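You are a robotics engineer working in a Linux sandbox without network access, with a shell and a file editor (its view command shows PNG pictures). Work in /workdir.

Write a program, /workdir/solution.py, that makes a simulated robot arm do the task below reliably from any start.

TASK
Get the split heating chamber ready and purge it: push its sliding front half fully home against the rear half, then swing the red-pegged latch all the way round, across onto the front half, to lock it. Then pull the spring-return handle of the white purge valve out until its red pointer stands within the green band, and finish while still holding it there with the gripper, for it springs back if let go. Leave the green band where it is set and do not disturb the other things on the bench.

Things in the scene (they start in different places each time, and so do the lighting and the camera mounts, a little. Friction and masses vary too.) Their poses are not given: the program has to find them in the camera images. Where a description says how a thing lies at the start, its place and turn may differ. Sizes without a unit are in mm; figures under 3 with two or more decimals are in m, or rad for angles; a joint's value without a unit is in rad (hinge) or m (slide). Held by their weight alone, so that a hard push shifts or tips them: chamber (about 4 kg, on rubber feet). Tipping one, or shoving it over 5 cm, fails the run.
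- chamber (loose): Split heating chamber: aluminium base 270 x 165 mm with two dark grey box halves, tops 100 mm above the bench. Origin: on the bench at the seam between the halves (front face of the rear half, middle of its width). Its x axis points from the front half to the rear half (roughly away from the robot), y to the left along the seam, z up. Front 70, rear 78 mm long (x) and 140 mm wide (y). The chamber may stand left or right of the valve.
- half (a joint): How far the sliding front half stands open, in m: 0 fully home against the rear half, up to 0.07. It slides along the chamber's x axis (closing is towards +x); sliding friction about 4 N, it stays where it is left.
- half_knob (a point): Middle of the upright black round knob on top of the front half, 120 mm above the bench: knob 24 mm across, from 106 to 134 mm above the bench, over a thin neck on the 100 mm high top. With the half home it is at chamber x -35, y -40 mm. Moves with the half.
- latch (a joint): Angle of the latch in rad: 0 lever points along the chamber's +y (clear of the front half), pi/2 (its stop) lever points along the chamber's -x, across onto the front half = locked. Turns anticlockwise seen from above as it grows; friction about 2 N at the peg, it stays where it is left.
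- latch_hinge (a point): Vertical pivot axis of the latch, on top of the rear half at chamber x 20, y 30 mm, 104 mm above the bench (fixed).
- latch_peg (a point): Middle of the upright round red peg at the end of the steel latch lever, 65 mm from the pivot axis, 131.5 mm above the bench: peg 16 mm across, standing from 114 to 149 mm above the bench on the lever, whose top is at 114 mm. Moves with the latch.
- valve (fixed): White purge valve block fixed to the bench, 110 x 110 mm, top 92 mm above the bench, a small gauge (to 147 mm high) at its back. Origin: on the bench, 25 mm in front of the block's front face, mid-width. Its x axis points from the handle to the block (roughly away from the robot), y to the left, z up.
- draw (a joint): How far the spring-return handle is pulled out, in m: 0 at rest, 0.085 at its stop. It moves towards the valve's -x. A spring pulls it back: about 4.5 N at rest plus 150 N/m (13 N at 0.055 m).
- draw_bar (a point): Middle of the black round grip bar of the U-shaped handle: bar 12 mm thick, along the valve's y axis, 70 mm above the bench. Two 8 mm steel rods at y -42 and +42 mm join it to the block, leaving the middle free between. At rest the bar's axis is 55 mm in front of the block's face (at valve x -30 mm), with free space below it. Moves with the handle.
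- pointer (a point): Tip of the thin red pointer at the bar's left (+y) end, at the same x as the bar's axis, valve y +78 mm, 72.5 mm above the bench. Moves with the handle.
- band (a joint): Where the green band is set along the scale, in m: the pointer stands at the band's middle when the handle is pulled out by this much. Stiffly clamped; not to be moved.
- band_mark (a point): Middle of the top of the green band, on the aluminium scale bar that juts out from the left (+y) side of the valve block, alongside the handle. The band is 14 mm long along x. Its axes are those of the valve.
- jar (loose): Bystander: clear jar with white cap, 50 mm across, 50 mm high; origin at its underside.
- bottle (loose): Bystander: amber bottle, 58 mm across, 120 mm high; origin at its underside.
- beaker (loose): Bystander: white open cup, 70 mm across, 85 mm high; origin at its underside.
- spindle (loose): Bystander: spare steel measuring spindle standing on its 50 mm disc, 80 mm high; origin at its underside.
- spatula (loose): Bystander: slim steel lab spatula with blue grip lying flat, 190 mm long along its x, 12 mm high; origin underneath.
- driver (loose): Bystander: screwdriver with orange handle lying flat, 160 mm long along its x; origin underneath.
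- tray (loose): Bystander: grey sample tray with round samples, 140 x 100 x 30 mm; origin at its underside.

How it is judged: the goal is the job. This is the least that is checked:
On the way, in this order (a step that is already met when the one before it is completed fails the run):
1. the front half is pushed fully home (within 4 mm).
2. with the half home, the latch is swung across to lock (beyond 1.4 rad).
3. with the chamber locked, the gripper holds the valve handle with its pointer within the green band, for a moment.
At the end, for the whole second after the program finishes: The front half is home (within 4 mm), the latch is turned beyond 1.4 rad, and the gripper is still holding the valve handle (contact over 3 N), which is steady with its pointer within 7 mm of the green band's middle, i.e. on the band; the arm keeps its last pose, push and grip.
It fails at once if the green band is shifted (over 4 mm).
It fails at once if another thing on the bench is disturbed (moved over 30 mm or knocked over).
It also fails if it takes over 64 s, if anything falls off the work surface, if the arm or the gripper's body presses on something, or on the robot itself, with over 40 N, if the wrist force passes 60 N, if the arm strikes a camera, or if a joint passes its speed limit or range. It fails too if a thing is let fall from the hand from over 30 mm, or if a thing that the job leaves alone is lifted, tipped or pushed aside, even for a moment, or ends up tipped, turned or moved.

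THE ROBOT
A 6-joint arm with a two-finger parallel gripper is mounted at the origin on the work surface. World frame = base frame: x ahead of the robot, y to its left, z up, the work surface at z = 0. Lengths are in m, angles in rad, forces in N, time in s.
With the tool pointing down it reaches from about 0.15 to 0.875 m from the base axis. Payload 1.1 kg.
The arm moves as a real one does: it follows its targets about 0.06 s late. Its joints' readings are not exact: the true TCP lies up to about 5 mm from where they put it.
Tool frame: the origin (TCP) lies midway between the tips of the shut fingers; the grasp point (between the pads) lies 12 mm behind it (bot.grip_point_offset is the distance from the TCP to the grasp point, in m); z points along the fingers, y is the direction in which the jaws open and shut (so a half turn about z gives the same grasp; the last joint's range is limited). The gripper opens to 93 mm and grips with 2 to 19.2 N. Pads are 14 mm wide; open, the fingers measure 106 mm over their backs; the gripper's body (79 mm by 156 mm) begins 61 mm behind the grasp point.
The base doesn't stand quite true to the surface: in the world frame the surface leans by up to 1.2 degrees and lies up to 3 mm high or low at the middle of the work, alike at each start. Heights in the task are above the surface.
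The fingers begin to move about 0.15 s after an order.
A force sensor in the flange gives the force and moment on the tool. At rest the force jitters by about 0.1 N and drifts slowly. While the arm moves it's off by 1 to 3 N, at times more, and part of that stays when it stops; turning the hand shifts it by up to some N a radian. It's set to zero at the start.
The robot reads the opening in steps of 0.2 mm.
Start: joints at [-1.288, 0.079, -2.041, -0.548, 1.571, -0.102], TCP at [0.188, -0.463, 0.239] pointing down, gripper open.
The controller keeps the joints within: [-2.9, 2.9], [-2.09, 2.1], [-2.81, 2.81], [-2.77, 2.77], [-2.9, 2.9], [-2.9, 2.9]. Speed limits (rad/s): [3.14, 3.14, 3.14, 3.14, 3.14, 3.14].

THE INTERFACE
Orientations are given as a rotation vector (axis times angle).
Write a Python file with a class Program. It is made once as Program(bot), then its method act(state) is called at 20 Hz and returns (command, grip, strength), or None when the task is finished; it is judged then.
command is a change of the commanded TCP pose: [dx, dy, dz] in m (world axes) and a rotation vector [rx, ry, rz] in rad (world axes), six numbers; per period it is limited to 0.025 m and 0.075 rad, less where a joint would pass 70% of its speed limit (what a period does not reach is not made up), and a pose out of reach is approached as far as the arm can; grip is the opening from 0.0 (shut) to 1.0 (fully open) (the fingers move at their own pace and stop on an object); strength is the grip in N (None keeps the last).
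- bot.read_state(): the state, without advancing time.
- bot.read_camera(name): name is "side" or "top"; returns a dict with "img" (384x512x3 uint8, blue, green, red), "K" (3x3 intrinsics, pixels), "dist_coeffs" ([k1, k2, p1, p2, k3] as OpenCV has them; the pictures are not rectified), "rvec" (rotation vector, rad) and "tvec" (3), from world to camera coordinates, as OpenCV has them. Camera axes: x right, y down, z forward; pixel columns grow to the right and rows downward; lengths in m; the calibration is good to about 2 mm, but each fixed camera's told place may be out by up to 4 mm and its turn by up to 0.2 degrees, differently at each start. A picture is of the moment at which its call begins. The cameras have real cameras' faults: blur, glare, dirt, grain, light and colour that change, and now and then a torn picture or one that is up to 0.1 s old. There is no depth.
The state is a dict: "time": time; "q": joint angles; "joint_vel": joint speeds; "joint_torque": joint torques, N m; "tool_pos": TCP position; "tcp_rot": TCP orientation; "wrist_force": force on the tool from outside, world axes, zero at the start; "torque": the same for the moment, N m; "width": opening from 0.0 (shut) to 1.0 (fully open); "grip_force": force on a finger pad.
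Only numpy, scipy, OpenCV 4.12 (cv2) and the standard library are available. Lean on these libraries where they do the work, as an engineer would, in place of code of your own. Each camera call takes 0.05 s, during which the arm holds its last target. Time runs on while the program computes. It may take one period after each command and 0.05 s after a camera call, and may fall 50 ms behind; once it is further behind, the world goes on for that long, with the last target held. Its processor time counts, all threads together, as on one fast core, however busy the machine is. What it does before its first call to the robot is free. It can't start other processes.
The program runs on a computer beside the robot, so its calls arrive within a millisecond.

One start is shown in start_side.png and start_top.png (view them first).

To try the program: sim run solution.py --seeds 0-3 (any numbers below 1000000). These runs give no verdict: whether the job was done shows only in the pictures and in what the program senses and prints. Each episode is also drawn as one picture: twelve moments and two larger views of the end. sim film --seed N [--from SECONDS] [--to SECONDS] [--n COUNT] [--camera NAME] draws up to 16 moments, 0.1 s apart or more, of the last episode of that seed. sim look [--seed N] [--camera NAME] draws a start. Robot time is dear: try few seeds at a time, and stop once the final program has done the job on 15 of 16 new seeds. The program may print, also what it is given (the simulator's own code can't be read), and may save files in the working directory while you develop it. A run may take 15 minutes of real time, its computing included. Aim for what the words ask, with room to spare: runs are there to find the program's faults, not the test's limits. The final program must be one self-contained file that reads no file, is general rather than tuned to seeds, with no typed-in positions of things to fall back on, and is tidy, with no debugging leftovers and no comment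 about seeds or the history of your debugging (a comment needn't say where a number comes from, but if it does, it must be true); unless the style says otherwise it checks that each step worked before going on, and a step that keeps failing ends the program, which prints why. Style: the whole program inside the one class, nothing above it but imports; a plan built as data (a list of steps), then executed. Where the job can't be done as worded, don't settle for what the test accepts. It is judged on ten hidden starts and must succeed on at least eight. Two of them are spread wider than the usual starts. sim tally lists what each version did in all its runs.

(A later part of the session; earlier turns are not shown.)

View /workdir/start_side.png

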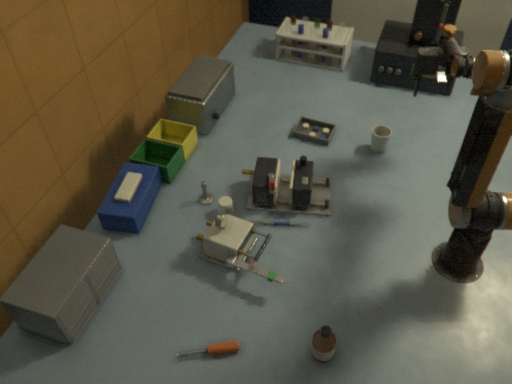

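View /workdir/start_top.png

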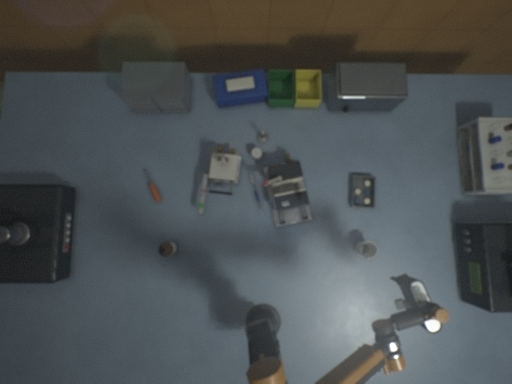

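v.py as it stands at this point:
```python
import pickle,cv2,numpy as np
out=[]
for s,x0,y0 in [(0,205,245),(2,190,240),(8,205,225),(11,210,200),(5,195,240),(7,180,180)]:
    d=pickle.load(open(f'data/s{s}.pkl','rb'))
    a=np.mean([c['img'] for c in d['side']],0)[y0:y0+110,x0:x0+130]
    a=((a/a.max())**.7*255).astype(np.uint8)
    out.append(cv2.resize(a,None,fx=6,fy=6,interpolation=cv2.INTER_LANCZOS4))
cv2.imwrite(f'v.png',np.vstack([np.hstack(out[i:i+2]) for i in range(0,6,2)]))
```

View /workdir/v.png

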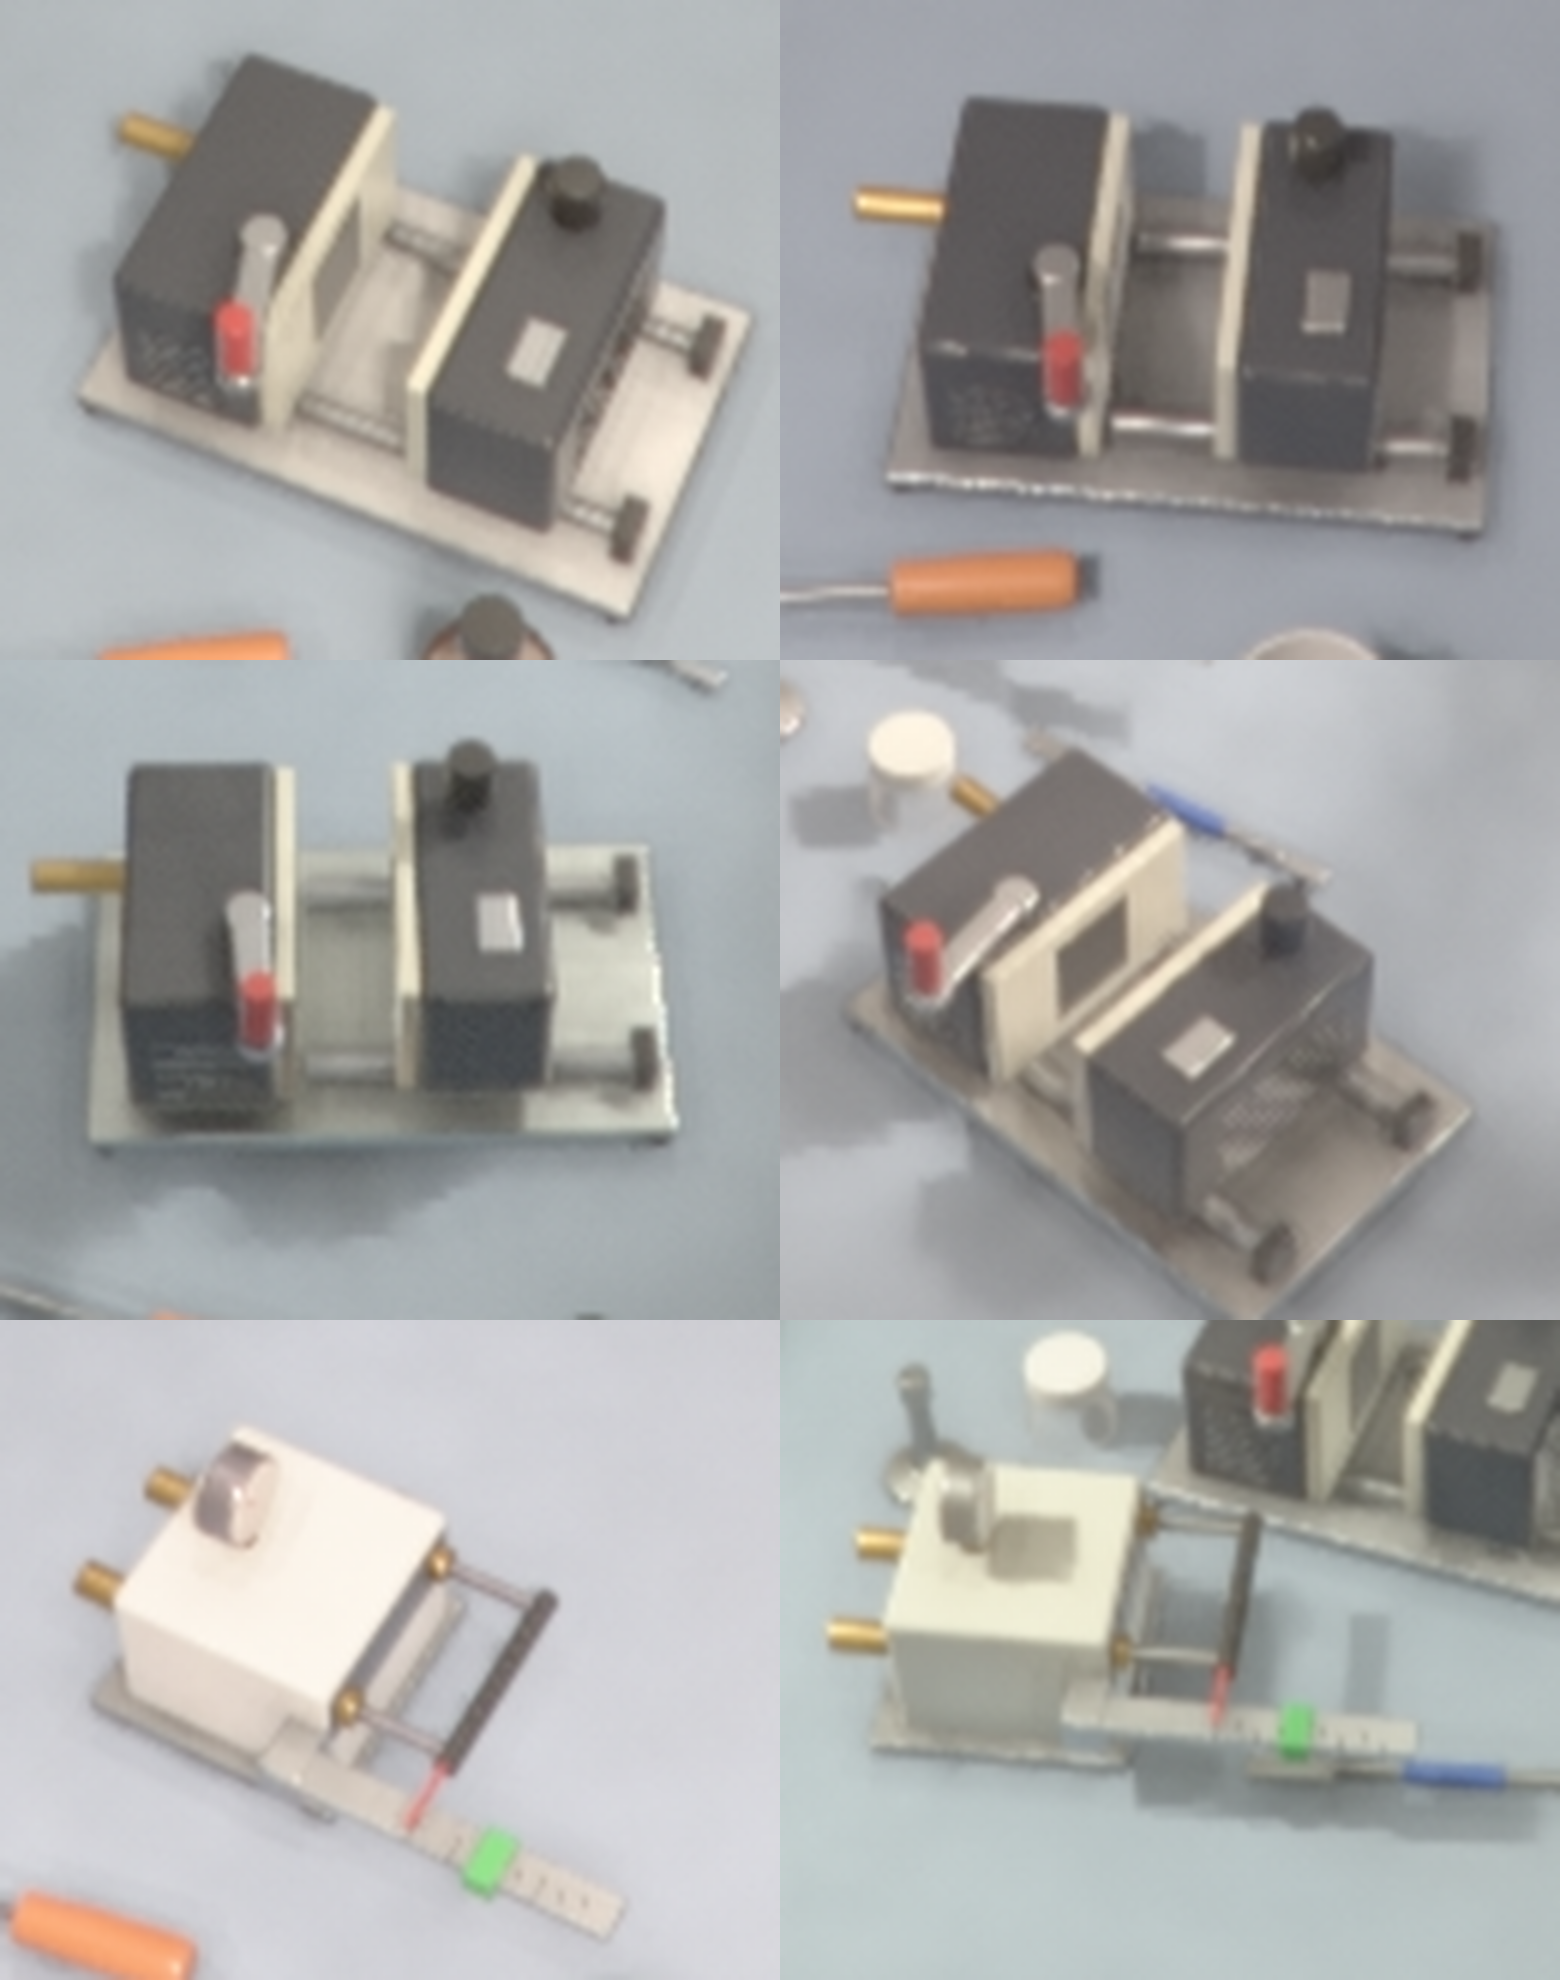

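```bash
cd /workdir; cat > vis.py <<'E'
import cv2
import numpy as np
from scipy import ndimage
from scipy.spatial.transform import Rotation


class Program:
    # Rough colours (blue, green, red) relative to the bench's.
    COLOURS = {
        "dark": (0.40, 0.44, 0.50), "black": (0.24, 0.26, 0.30), "cream": (1.05, 1.25, 1.45),
        "white": (1.20, 1.35, 1.55), "metal": (0.90, 1.00, 1.15), "brass": (0.45, 0.85, 1.30),
        "red": (0.42, 0.48, 1.45), "green": (0.50, 1.15, 0.65),
    }
    # Parts in mm, in their device's frame: (layer, shape, colour, carrying joint, x, y, z ranges).
    # The shape is a box or a cylinder along the named axis; a higher layer hides a lower one.
    PARTS = {
        "chamber": [
            (0, "box", "metal", None, (-175, 95), (-82.5, 82.5), (4, 14)),
            (1, "x", "brass", None, (78, 122), (-36, -24), (49, 61)),
            (1, "x", "metal", None, (-156, 0), (43, 53), (19, 29)),
            (1, "x", "metal", None, (-156, 0), (-53, -43), (19, 29)),
            (2, "box", "black", None, (-165, -156), (38, 58), (14, 34)),
            (2, "box", "black", None, (-165, -156), (-58, -38), (14, 34)),
            (3, "box", "dark", None, (8, 78), (-70, 70), (16, 100)),
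            (3, "box", "cream", None, (0, 8), (-68, 68), (18, 98)),
            (3, "box", "dark", None, (-0.5, 0), (-26, 26), (38, 78)),
            (3, "box", "cream", "half", (-8, 0), (-68, 68), (18, 98)),
            (3, "box", "dark", "half", (-70, -8), (-70, 70), (18, 100)),
            (4, "box", "metal", "half", (-54, -36), (16, 44), (100, 103)),
            (4, "z", "black", "half", (-47, -23), (-52, -28), (106, 134)),
            (5, "box", "metal", "latch", (12, 28), (30, 103), (106, 114)),
            (6, "z", "metal", "latch", (10, 30), (20, 40), (104, 117)),
            (7, "z", "red", "latch", (12, 28), (87, 103), (114, 149)),
        ],
        "valve": [
            (0, "box", "metal", None, (15, 145), (-62, 62), (0, 8)),
            (1, "x", "brass", None, (135, 163), (18, 32), (43, 57)),
            (1, "x", "brass", None, (135, 163), (-32, -18), (43, 57)),
            (2, "box", "white", None, (25, 135), (-55, 55), (8, 92)),
            (3, "x", "metal", None, (100, 116), (-20, 20), (107, 147)),
            (3, "x", "metal", None, (-30, 19), (-46, -38), (66, 74)),
            (3, "x", "metal", None, (-30, 19), (38, 46), (66, 74)),
            (4, "x", "brass", None, (19, 25), (-50, -34), (62, 78)),
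            (4, "x", "brass", None, (19, 25), (34, 50), (62, 78)),
            (5, "box", "metal", None, (-130, 42), (64, 84), (60, 66)),
            (6, "y", "black", "draw", (-36, -24), (-48, 48), (64, 76)),
            (6, "box", "green", "band", (-37, -23), (62, 86), (58, 68)),
            (7, "box", "red", "draw", (-31.5, -28.5), (48, 78), (71, 74)),
        ],
    }
    HINGE = np.array([0.020, 0.030, 0.104])
    KNOB = np.array([-0.035, -0.040, 0.120])
    PEG = np.array([0.020, 0.095, 0.1315])
    BAR = np.array([-0.030, 0.0, 0.070])
    BAND = np.array([-0.030, 0.074, 0.068])
    # Per device: the coloured mark it is found by, and the joint values tried around that mark.
    SEARCH = {
        "chamber": ("red", "latch", PEG, [{"half": h, "latch": a} for h in (0.03, 0.045, 0.06)
                                          for a in (0.05, 0.25, 0.45)]),
        "valve": ("green", "band", BAND, [{"band": b} for b in (0.025, 0.035, 0.045, 0.055, 0.065, 0.075)]),
    }
    BLUR = {"side": 0.75, "top": 0.95}

    def __init__(self, bot):
        cv2.setNumThreads(1)
        self.bot = bot
        self.meshes = {name: self.mesh(parts) for name, parts in self.PARTS.items()}

    @staticmethod
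    def turn(angle):
        c, s = np.cos(angle), np.sin(angle)
        return np.array([[c, -s, 0.0], [s, c, 0.0], [0.0, 0.0, 1.0]])

    def carry(self, points, joint, pose):
        """World positions of device points that ride on a joint (None: on the device's body)."""
        value = pose.get(joint, 0.0)
        if joint == "latch":
            points = (points - self.HINGE) @ self.turn(value).T + self.HINGE
        else:
            points = points - [value, 0.0, 0.0]
        return points @ self.turn(pose["yaw"]).T + [pose["x"], pose["y"], pose["z"]]

    def mesh(self, parts):
        """Each part as a prism: two rings of eight corners."""
        ring = np.arange(8) * np.pi / 4 + np.pi / 8
        disc = 1.05 * np.c_[np.cos(ring), np.sin(ring)]
        corners = []
        for _, shape, _, _, *ranges in parts:
            ranges = np.array(ranges) / 1000
            outline = np.sign(disc) if shape == "box" else disc
            axis = "xyz".find(shape) % 3
            unit = np.array([np.insert(outline, axis, end, axis=1) for end in (-1, 1)])
            corners.append(ranges.mean(1) + unit * np.ptp(ranges, axis=1) / 2)
        return np.array(corners)

    def photograph(self, name, count=5):
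        shots = [self.bot.read_camera(name) for _ in range(count)]
        view = dict(shots[-1], name=name)
        stack = np.sort([s["img"] for s in shots], axis=0)
        image = stack[1:-1].mean(0, dtype=np.float32)
        view["image"] = image / np.median(image[100:300, 150:380], axis=(0, 1))
        view["eye"] = -cv2.Rodrigues(view["rvec"])[0].T @ view["tvec"]
        return view

    @staticmethod
    def project(view, points):
        pixels = cv2.projectPoints(points.reshape(-1, 3), view["rvec"], view["tvec"],
                                   view["K"], view["dist_coeffs"])[0]
        return pixels.reshape(*points.shape[:-1], 2)

    def corners(self, device, pose):
        mesh = self.meshes[device]
        joints = np.array([part[3] for part in self.PARTS[device]])
        world = np.empty_like(mesh)
        for joint in set(joints):
            world[joints == joint] = self.carry(mesh[joints == joint], joint, pose)
        return world

    def window(self, view, device, pose, margin=5):
        pixels = self.project(view, self.corners(device, pose)).reshape(-1, 2)
        size = np.array(view["image"].shape[1::-1])
        low = np.clip(pixels.min(0) - margin, 0, size - 8).astype(int)
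        return low, np.clip(pixels.max(0) + margin, low + 8, size).astype(int)

    @staticmethod
    def crop(view, window):
        (left, top), (right, bottom) = window
        return view["image"][top:bottom, left:right]

    def draw(self, view, device, pose, window, zoom):
        """Picture of face numbers: 0 for the background, then three faces to a part."""
        parts, (low, high) = self.PARTS[device], window
        world = self.corners(device, pose)
        pixels = (self.project(view, world) - low + 0.5) * zoom - 0.5
        pixels = np.rint(pixels * 16).astype(np.int32)
        ends = np.linalg.norm(world.mean(2) - view["eye"], axis=2)
        along = np.abs((world.mean((1, 2)) - view["eye"]) @ self.turn(pose["yaw"])[:, 0])
        faces = np.zeros((high - low)[::-1] * zoom, np.uint8)
        for i in sorted(range(len(parts)), key=lambda i: (parts[i][0], -along[i])):
            polygons = [cv2.convexHull(pixels[i].reshape(-1, 2)), None, pixels[i, ends[i].argmin()]]
            if parts[i][1] == "box" and (view["eye"] - world[i, 0, 0]) @ (world[i, 0, 0] - world[i, 0, 7]) > 0:
                polygons[1] = pixels[i, [0, 0, 1, 1], [0, 3, 3, 0]]
            for k, polygon in enumerate(polygons):
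                if polygon is not None:
                    cv2.fillConvexPoly(faces, polygon, 1 + 3 * i + k, shift=4)
        return faces

    def palette(self, device):
        shaded = [np.multiply(self.COLOURS[part[2]], shade)
                  for part in self.PARTS[device] for shade in (0.85, 0.85, 1.0)]
        return np.array([np.ones(3)] + shaded, np.float32)

    def marks(self, views, colour, height, count=3):
        """The likeliest places of a small red or green mark at a known height."""
        xs, ys = np.arange(0.2, 0.9, 0.004), np.arange(-0.6, 0.6, 0.004)
        grid = np.stack(np.meshgrid(xs, ys, [height], indexing="ij"), -1)[:, :, 0]
        score = 1.0
        for view in views:
            b, g, r = cv2.split(np.log(cv2.GaussianBlur(view["image"], (0, 0), 0.7) + 0.15))
            tint = r - g - np.abs(g - b) if colour == "red" else g - np.maximum(r, b)
            spots = cv2.morphologyEx(np.maximum(tint, 0), cv2.MORPH_TOPHAT, np.ones((11, 11)))
            flat = cv2.remap(spots, self.project(view, grid).astype(np.float32), None, cv2.INTER_LINEAR)
            score = score * (cv2.GaussianBlur(flat, (0, 0), 1.5) + 0.01)
        peaks = np.flatnonzero(score == ndimage.maximum_filter(score, 11))
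        return grid.reshape(-1, 3)[peaks[np.argsort(-score.flat[peaks])[:count]]]

    def likeness(self, views, device, pose):
        """Mean correlation between the pictures and a plain drawing of the device."""
        palette, scores = np.log(self.palette(device) + 0.15), []
        for view in views:
            window = self.window(view, device, pose)
            faces = self.draw(view, device, pose, window, 1)
            near = cv2.dilate(faces, np.ones((7, 7))) > 0
            drawn = cv2.GaussianBlur(palette.take(faces, axis=0), (0, 0), 1.0)[near]
            seen = np.log(self.crop(view, window)[near] + 0.15)
            drawn, seen = drawn - drawn.mean(0), seen - seen.mean(0)
            scores.append(np.vdot(drawn, seen) / (np.linalg.norm(drawn) * np.linalg.norm(seen) + 1e-9))
        return np.mean(scores)

    def guess(self, views, device):
        colour, joint, mark, settings = self.SEARCH[device]

        def place(spot, yaw, setting):
            pose = dict(setting, x=0.0, y=0.0, z=0.0, yaw=yaw)
            pose["x"], pose["y"], _ = spot - self.carry(mark, joint, pose)
            return spot, pose

        def best(options):
            return max(options, key=lambda option: self.likeness(views, device, option[1]))

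        spot, pose = best(place(spot, yaw, settings[len(settings) // 2])
                          for spot in self.marks(views, colour, mark[2]) for yaw in np.arange(-0.9, 0.91, 0.12))
        return best(place(spot, pose["yaw"] + turn, setting)
                    for turn in np.arange(-0.14, 0.15, 0.07) for setting in settings)[1]

    def linearise(self, view, device, pose, steps, blur, zoom=3):
        """Weighted misfit between picture and drawing, and its slope for each pose value in steps."""
        window = self.window(view, device, pose)
        seen = cv2.GaussianBlur(self.crop(view, window), (0, 0), blur)
        sigma = np.hypot(blur, self.BLUR[view["name"]])
        height, width = seen.shape[:2]
        prior = self.palette(device)
        faces = self.draw(view, device, pose, window, zoom)
        cells = np.arange(height * width).reshape(height, width).repeat(zoom, 0).repeat(zoom, 1)
        cover = np.bincount((cells * len(prior) + faces).ravel(), minlength=height * width * len(prior))
        cover = cover.astype(np.float32).reshape(height, width, -1) / zoom ** 2
        cover = cv2.GaussianBlur(cover, (0, 0), sigma)

        # The background is spread in from around the outline; each face gets its best flat colour.
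        clear = np.dstack([seen, np.ones_like(seen[..., 0])]) * (cover[..., :1] > 0.97)
        spread = cv2.GaussianBlur(clear, (0, 0), 2.5) + 1e-4
        ground = spread[..., :3] / spread[..., 3:]
        basis = cover[..., 1:].reshape(height * width, -1)
        target = (seen - cover[..., :1] * ground).reshape(-1, 3)
        colours = np.linalg.solve(basis.T @ basis + 0.5 * np.eye(len(prior) - 1), basis.T @ target + 0.5 * prior[1:])
        table = np.zeros((len(prior), 4), np.float32)
        table[1:, :3], table[0, 3] = colours, 1.0

        def render(changed):
            drawn = table.take(self.draw(view, device, {**pose, **changed}, window, zoom), axis=0)
            drawn = cv2.GaussianBlur(cv2.resize(drawn, (width, height), interpolation=cv2.INTER_AREA), (0, 0), sigma)
            return drawn[..., :3] + drawn[..., 3:] * ground

        drawn = render({})
        view["dbg"] = (seen, drawn)
        # Differences of colour count for more than those of brightness, which shadow and glare upset.
        mix = np.float32(3 * np.eye(3) - 2 / 3)
        misfit = (seen - drawn) @ mix
        weight = 1 / np.sqrt(1 + (misfit ** 2).sum(2, keepdims=True) / 0.25 ** 2)
        slopes = [(render({key: pose[key] + step}) - render({key: pose[key] - step})) @ mix * weight / 2
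                  for key, step in steps.items()]
        return np.reshape(slopes, (len(steps), -1)).T, (misfit * weight).ravel()

    def refine(self, views, device, pose, joints):
        """Gauss-Newton fit. Each camera has its own x and y, as its mount is not exactly known."""
        steps = {"x": 0.002, "y": 0.002, "yaw": 0.02, **{j: 0.04 if j == "latch" else 0.002 for j in joints}}
        poses = [dict(pose) for _ in views]
        own = 2 * len(views)
        for blur in (2.0, 2.0, 2.0, 1.2, 1.2, 1.2, 0.5, 0.5, 0.5, 0.5):
            columns = [[2 * i, 2 * i + 1, *range(own, own + len(steps) - 2)] for i in range(len(views))]
            normal, right = 1e-3 * np.eye(own + len(steps) - 2), np.zeros(own + len(steps) - 2)
            for view, pose, used in zip(views, poses, columns):
                slopes, misfit = self.linearise(view, device, pose, steps, blur)
                normal[np.ix_(used, used)] += slopes.T @ slopes
                right[used] += slopes.T @ misfit
            change = np.clip(1.4 * np.linalg.solve(normal, right), -3, 3)
            for pose, used in zip(poses, columns):
                for (key, step), amount in zip(steps.items(), change[used]):
                    pose[key] += step * amount
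        self.last = change
        return poses
E
cat > tv.py <<'E'
import pickle,cv2,numpy as np,time,sys,os
from vis import Program
class Bot:
    def __init__(s,f): s.d=pickle.load(open(f,'rb')); s.i=0
    def read_camera(s,n): s.i+=1; return s.d[n][s.i%5]
if __name__=='__main__':
  res={}
  for dev,js in (('chamber',['half','latch']),('valve',['band'])):
    out=[]
    for s in range(16):
        p=Program(Bot(f'data/s{s}.pkl')); t=time.process_time()
        V=[p.photograph(n) for n in ('side','top')]
        g=p.guess(V,dev); t1=time.process_time()
        P=p.refine(V,dev,g,js); t2=time.process_time()
        res[dev,s]=P
        print(s,dev,{k:round(float(v),4) for k,v in P[0].items()},'d',round(1e3*(P[1]['x']-P[0]['x']),1),round(1e3*(P[1]['y']-P[0]['y']),1),'g %.2f'%(g['yaw']-P[0]['yaw']),'lk %.2f %.2f %.2f'%(p.likeness(V,dev,g),p.likeness(V[:1],dev,P[0]),p.likeness(V[1:],dev,P[1])),'t %.2f %.2f'%(t1-t,t2-t1),'last %.2f'%abs(p.last).max())
        out.append(np.hstack([cv2.resize(np.clip(im*130,0,255).astype(np.uint8),(240,220),interpolation=cv2.INTER_CUBIC) for v in V for im in v['dbg']]))
    cv2.imwrite(f'v_{dev}.png',np.vstack([np.hstack(out[i:i+2]) for i in range(0,16,2)]))
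  pickle.dump(res,open('res.pkl','wb'))
E
OMP_NUM_THREADS=1 OPENBLAS_NUM_THREADS=1 python3 tv.py
```

View /workdir/v_chamber.png

View /workdir/v_valve.png

```text
0 chamber {'half': 0.062, 'latch': 0.2632, 'x': 0.5019, 'y': 0.2894, 'z': 0.0, 'yaw': -0.1155} d 3.1 -3.4 g 0.01 lk 0.70 0.86 0.62 t 1.32 0.76 last 0.06
1 chamber {'half': 0.0316, 'latch': 0.2982, 'x': 0.467, 'y': -0.1117, 'z': 0.0, 'yaw': 0.4612} d -1.4 8.2 g 0.01 lk 0.77 0.74 0.79 t 0.84 0.60 last 0.11
2 chamber {'half': 0.0516, 'latch': 0.1493, 'x': 0.5414, 'y': 0.2912, 'z': 0.0, 'yaw': 0.2267} d -2.0 -0.0 g -0.03 lk 0.65 0.75 0.62 t 0.85 0.57 last 0.05
3 chamber {'half': 0.0334, 'latch': 0.0432, 'x': 0.5088, 'y': -0.2162, 'z': 0.0, 'yaw': -0.2593} d -2.9 3.0 g -0.04 lk 0.75 0.74 0.80 t 0.50 0.48 last 0.08
4 chamber {'half': 0.0483, 'latch': 0.3033, 'x': 0.6521, 'y': 0.0903, 'z': 0.0, 'yaw': -0.0741} d -0.7 -3.6 g -0.06 lk 0.75 0.78 0.83 t 0.50 0.45 last 0.06
5 chamber {'half': 0.064, 'latch': 0.2086, 'x': 0.6196, 'y': -0.2123, 'z': 0.0, 'yaw': 0.2562} d -4.9 -1.2 g -0.01 lk 0.75 0.82 0.85 t 0.82 0.57 last 0.07
6 chamber {'half': 0.0334, 'latch': -0.009, 'x': 0.5529, 'y': 0.062, 'z': 0.0, 'yaw': -0.1114} d -1.3 -2.3 g -0.07 lk 0.73 0.81 0.78 t 0.47 0.51 last 0.03
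7 chamber {'half': 0.045, 'latch': 0.03, 'x': 0.5552, 'y': -0.0747, 'z': 0.0, 'yaw': -0.0704} d -4.0 -4.0 g -0.04 lk 0.71 0.77 0.71 t 0.49 0.55 last 0.05
8 chamber {'half': 0.0459, 'latch': 0.0812, 'x': 0.5534, 'y': 0.238, 'z': 0.0, 'yaw': 0.3281} d -0.3 1.1 g -0.01 lk 0.76 0.76 0.79 t 0.54 0.54 last 0.12
9 chamber {'half': 0.0447, 'latch': 0.1722, 'x': 0.6408, 'y': -0.0951, 'z': 0.0, 'yaw': 0.4737} d 3.3 -12.7 g -0.05 lk 0.76 0.83 0.85 t 0.67 0.89 last 0.11
10 chamber {'half': 0.0622, 'latch': 0.273, 'x': 0.5431, 'y': 0.2597, 'z': 0.0, 'yaw': -0.3343} d -5.3 -6.2 g -0.04 lk 0.69 0.78 0.71 t 0.92 0.90 last 0.01
11 chamber {'half': 0.0513, 'latch': 0.1171, 'x': 0.5634, 'y': 0.1375, 'z': 0.0, 'yaw': -0.4689} d -11.3 -2.0 g -0.07 lk 0.66 0.70 0.77 t 0.52 0.57 last 0.07
12 chamber {'half': 0.058, 'latch': -0.0396, 'x': 0.5658, 'y': -0.1761, 'z': 0.0, 'yaw': 0.1973} d -3.6 3.1 g -0.12 lk 0.57 0.57 0.77 t 0.75 0.83 last 0.12
13 chamber {'half': 0.0421, 'latch': 0.0483, 'x': 0.6407, 'y': 0.1211, 'z': 0.0, 'yaw': 0.2165} d 7.1 2.7 g -0.02 lk 0.76 0.87 0.75 t 0.95 0.79 last 0.11
14 chamber {'half': 0.0482, 'latch': 0.2422, 'x': 0.6968, 'y': -0.0973, 'z': 0.0, 'yaw': 0.3023} d -3.8 2.5 g -0.07 lk 0.59 0.69 0.55 t 0.67 0.42 last 0.05
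15 chamber {'half': 0.063, 'latch': 0.2329, 'x': 0.4729, 'y': 0.2474, 'z': 0.0, 'yaw': -0.4228} d -0.4 0.6 g -0.05 lk 0.64 0.60 0.77 t 0.50 0.55 last 0.05
0 valve {'band': 0.0266, 'x': 0.5232, 'y': -0.0683, 'z': 0.0, 'yaw': 0.1258} d 1.1 -5.7 g -0.17 lk 0.56 0.79 0.72 t 0.37 0.32 last 0.09
1 valve {'band': 0.0457, 'x': 0.6342, 'y': 0.1452, 'z': 0.0, 'yaw': -0.0382} d -1.9 1.6 g -0.02 lk 0.58 0.61 0.64 t 0.36 0.34 last 0.01
2 valve {'band': 0.0323, 'x': 0.4809, 'y': -0.2852, 'z': 0.0, 'yaw': -0.2216} d -2.7 -0.6 g 0.02 lk 0.63 0.60 0.68 t 0.40 0.50 last 0.02
3 valve {'band': 0.0477, 'x': 0.5877, 'y': 0.1235, 'z': 0.0, 'yaw': -0.1855} d -2.2 -0.6 g 0.08 lk 0.57 0.58 0.56 t 0.51 0.42 last 0.12
4 valve {'band': 0.0435, 'x': 0.5811, 'y': -0.1163, 'z': 0.0, 'yaw': -0.1565} d -2.3 -3.4 g -0.00 lk 0.53 0.45 0.67 t 0.37 0.31 last 0.02
5 valve {'band': 0.0359, 'x': 0.4739, 'y': 0.3128, 'z': 0.0, 'yaw': -0.2251} d -4.5 -0.2 g -0.05 lk 0.48 0.76 0.37 t 0.37 0.41 last 0.03
6 valve {'band': 0.0576, 'x': 0.5473, 'y': -0.1926, 'z': 0.0, 'yaw': -0.0766} d -1.2 -1.1 g -0.05 lk 0.64 0.57 0.74 t 0.36 0.33 last 0.02
7 valve {'band': 0.0377, 'x': 0.6008, 'y': 0.1111, 'z': 0.0, 'yaw': 0.1683} d -3.6 -4.8 g 0.03 lk 0.57 0.60 0.59 t 0.37 0.33 last 0.03
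8 valve {'band': 0.0363, 'x': 0.5787, 'y': -0.2566, 'z': 0.0, 'yaw': -0.0616} d -1.4 3.3 g -0.10 lk 0.40 0.34 0.53 t 0.36 0.34 last 0.07
9 valve {'band': 0.0293, 'x': 0.6124, 'y': 0.1345, 'z': 0.0, 'yaw': 0.2172} d 4.9 -9.8 g -0.14 lk 0.51 0.74 0.64 t 0.59 0.52 last 0.13
10 valve {'band': 0.0386, 'x': 0.6014, 'y': -0.2959, 'z': 0.0, 'yaw': 0.1841} d -6.7 -5.5 g -0.05 lk 0.64 0.70 0.66 t 0.41 0.58 last 0.04
11 valve {'band': 0.0455, 'x': 0.6676, 'y': -0.1705, 'z': 0.0, 'yaw': -0.1786} d -13.2 -2.1 g -0.05 lk 0.44 0.46 0.58 t 0.57 0.50 last 0.02
12 valve {'band': 0.0479, 'x': 0.5398, 'y': -0.4122, 'z': 0.0, 'yaw': 0.1132} d -0.5 -5.4 g -0.12 lk 0.43 0.36 0.43 t 0.56 0.49 last 0.56
13 valve {'band': 0.046, 'x': 0.6347, 'y': -0.1919, 'z': 0.0, 'yaw': 0.2295} d 7.5 -1.6 g 0.02 lk 0.60 0.65 0.63 t 0.48 0.50 last 0.03
14 valve {'band': 0.0526, 'x': 0.9649, 'y': 0.4812, 'z': 0.0, 'yaw': -0.0363} d 12.7 0.5 g -0.02 lk 0.50 0.47 0.43 t 0.63 0.34 last 0.34
15 valve {'band': 0.0581, 'x': 0.5518, 'y': -0.0965, 'z': 0.0, 'yaw': -0.0769} d 0.2 -1.0 g -0.05 lk 0.47 0.41 0.55 t 0.47 0.32 last 0.03
```

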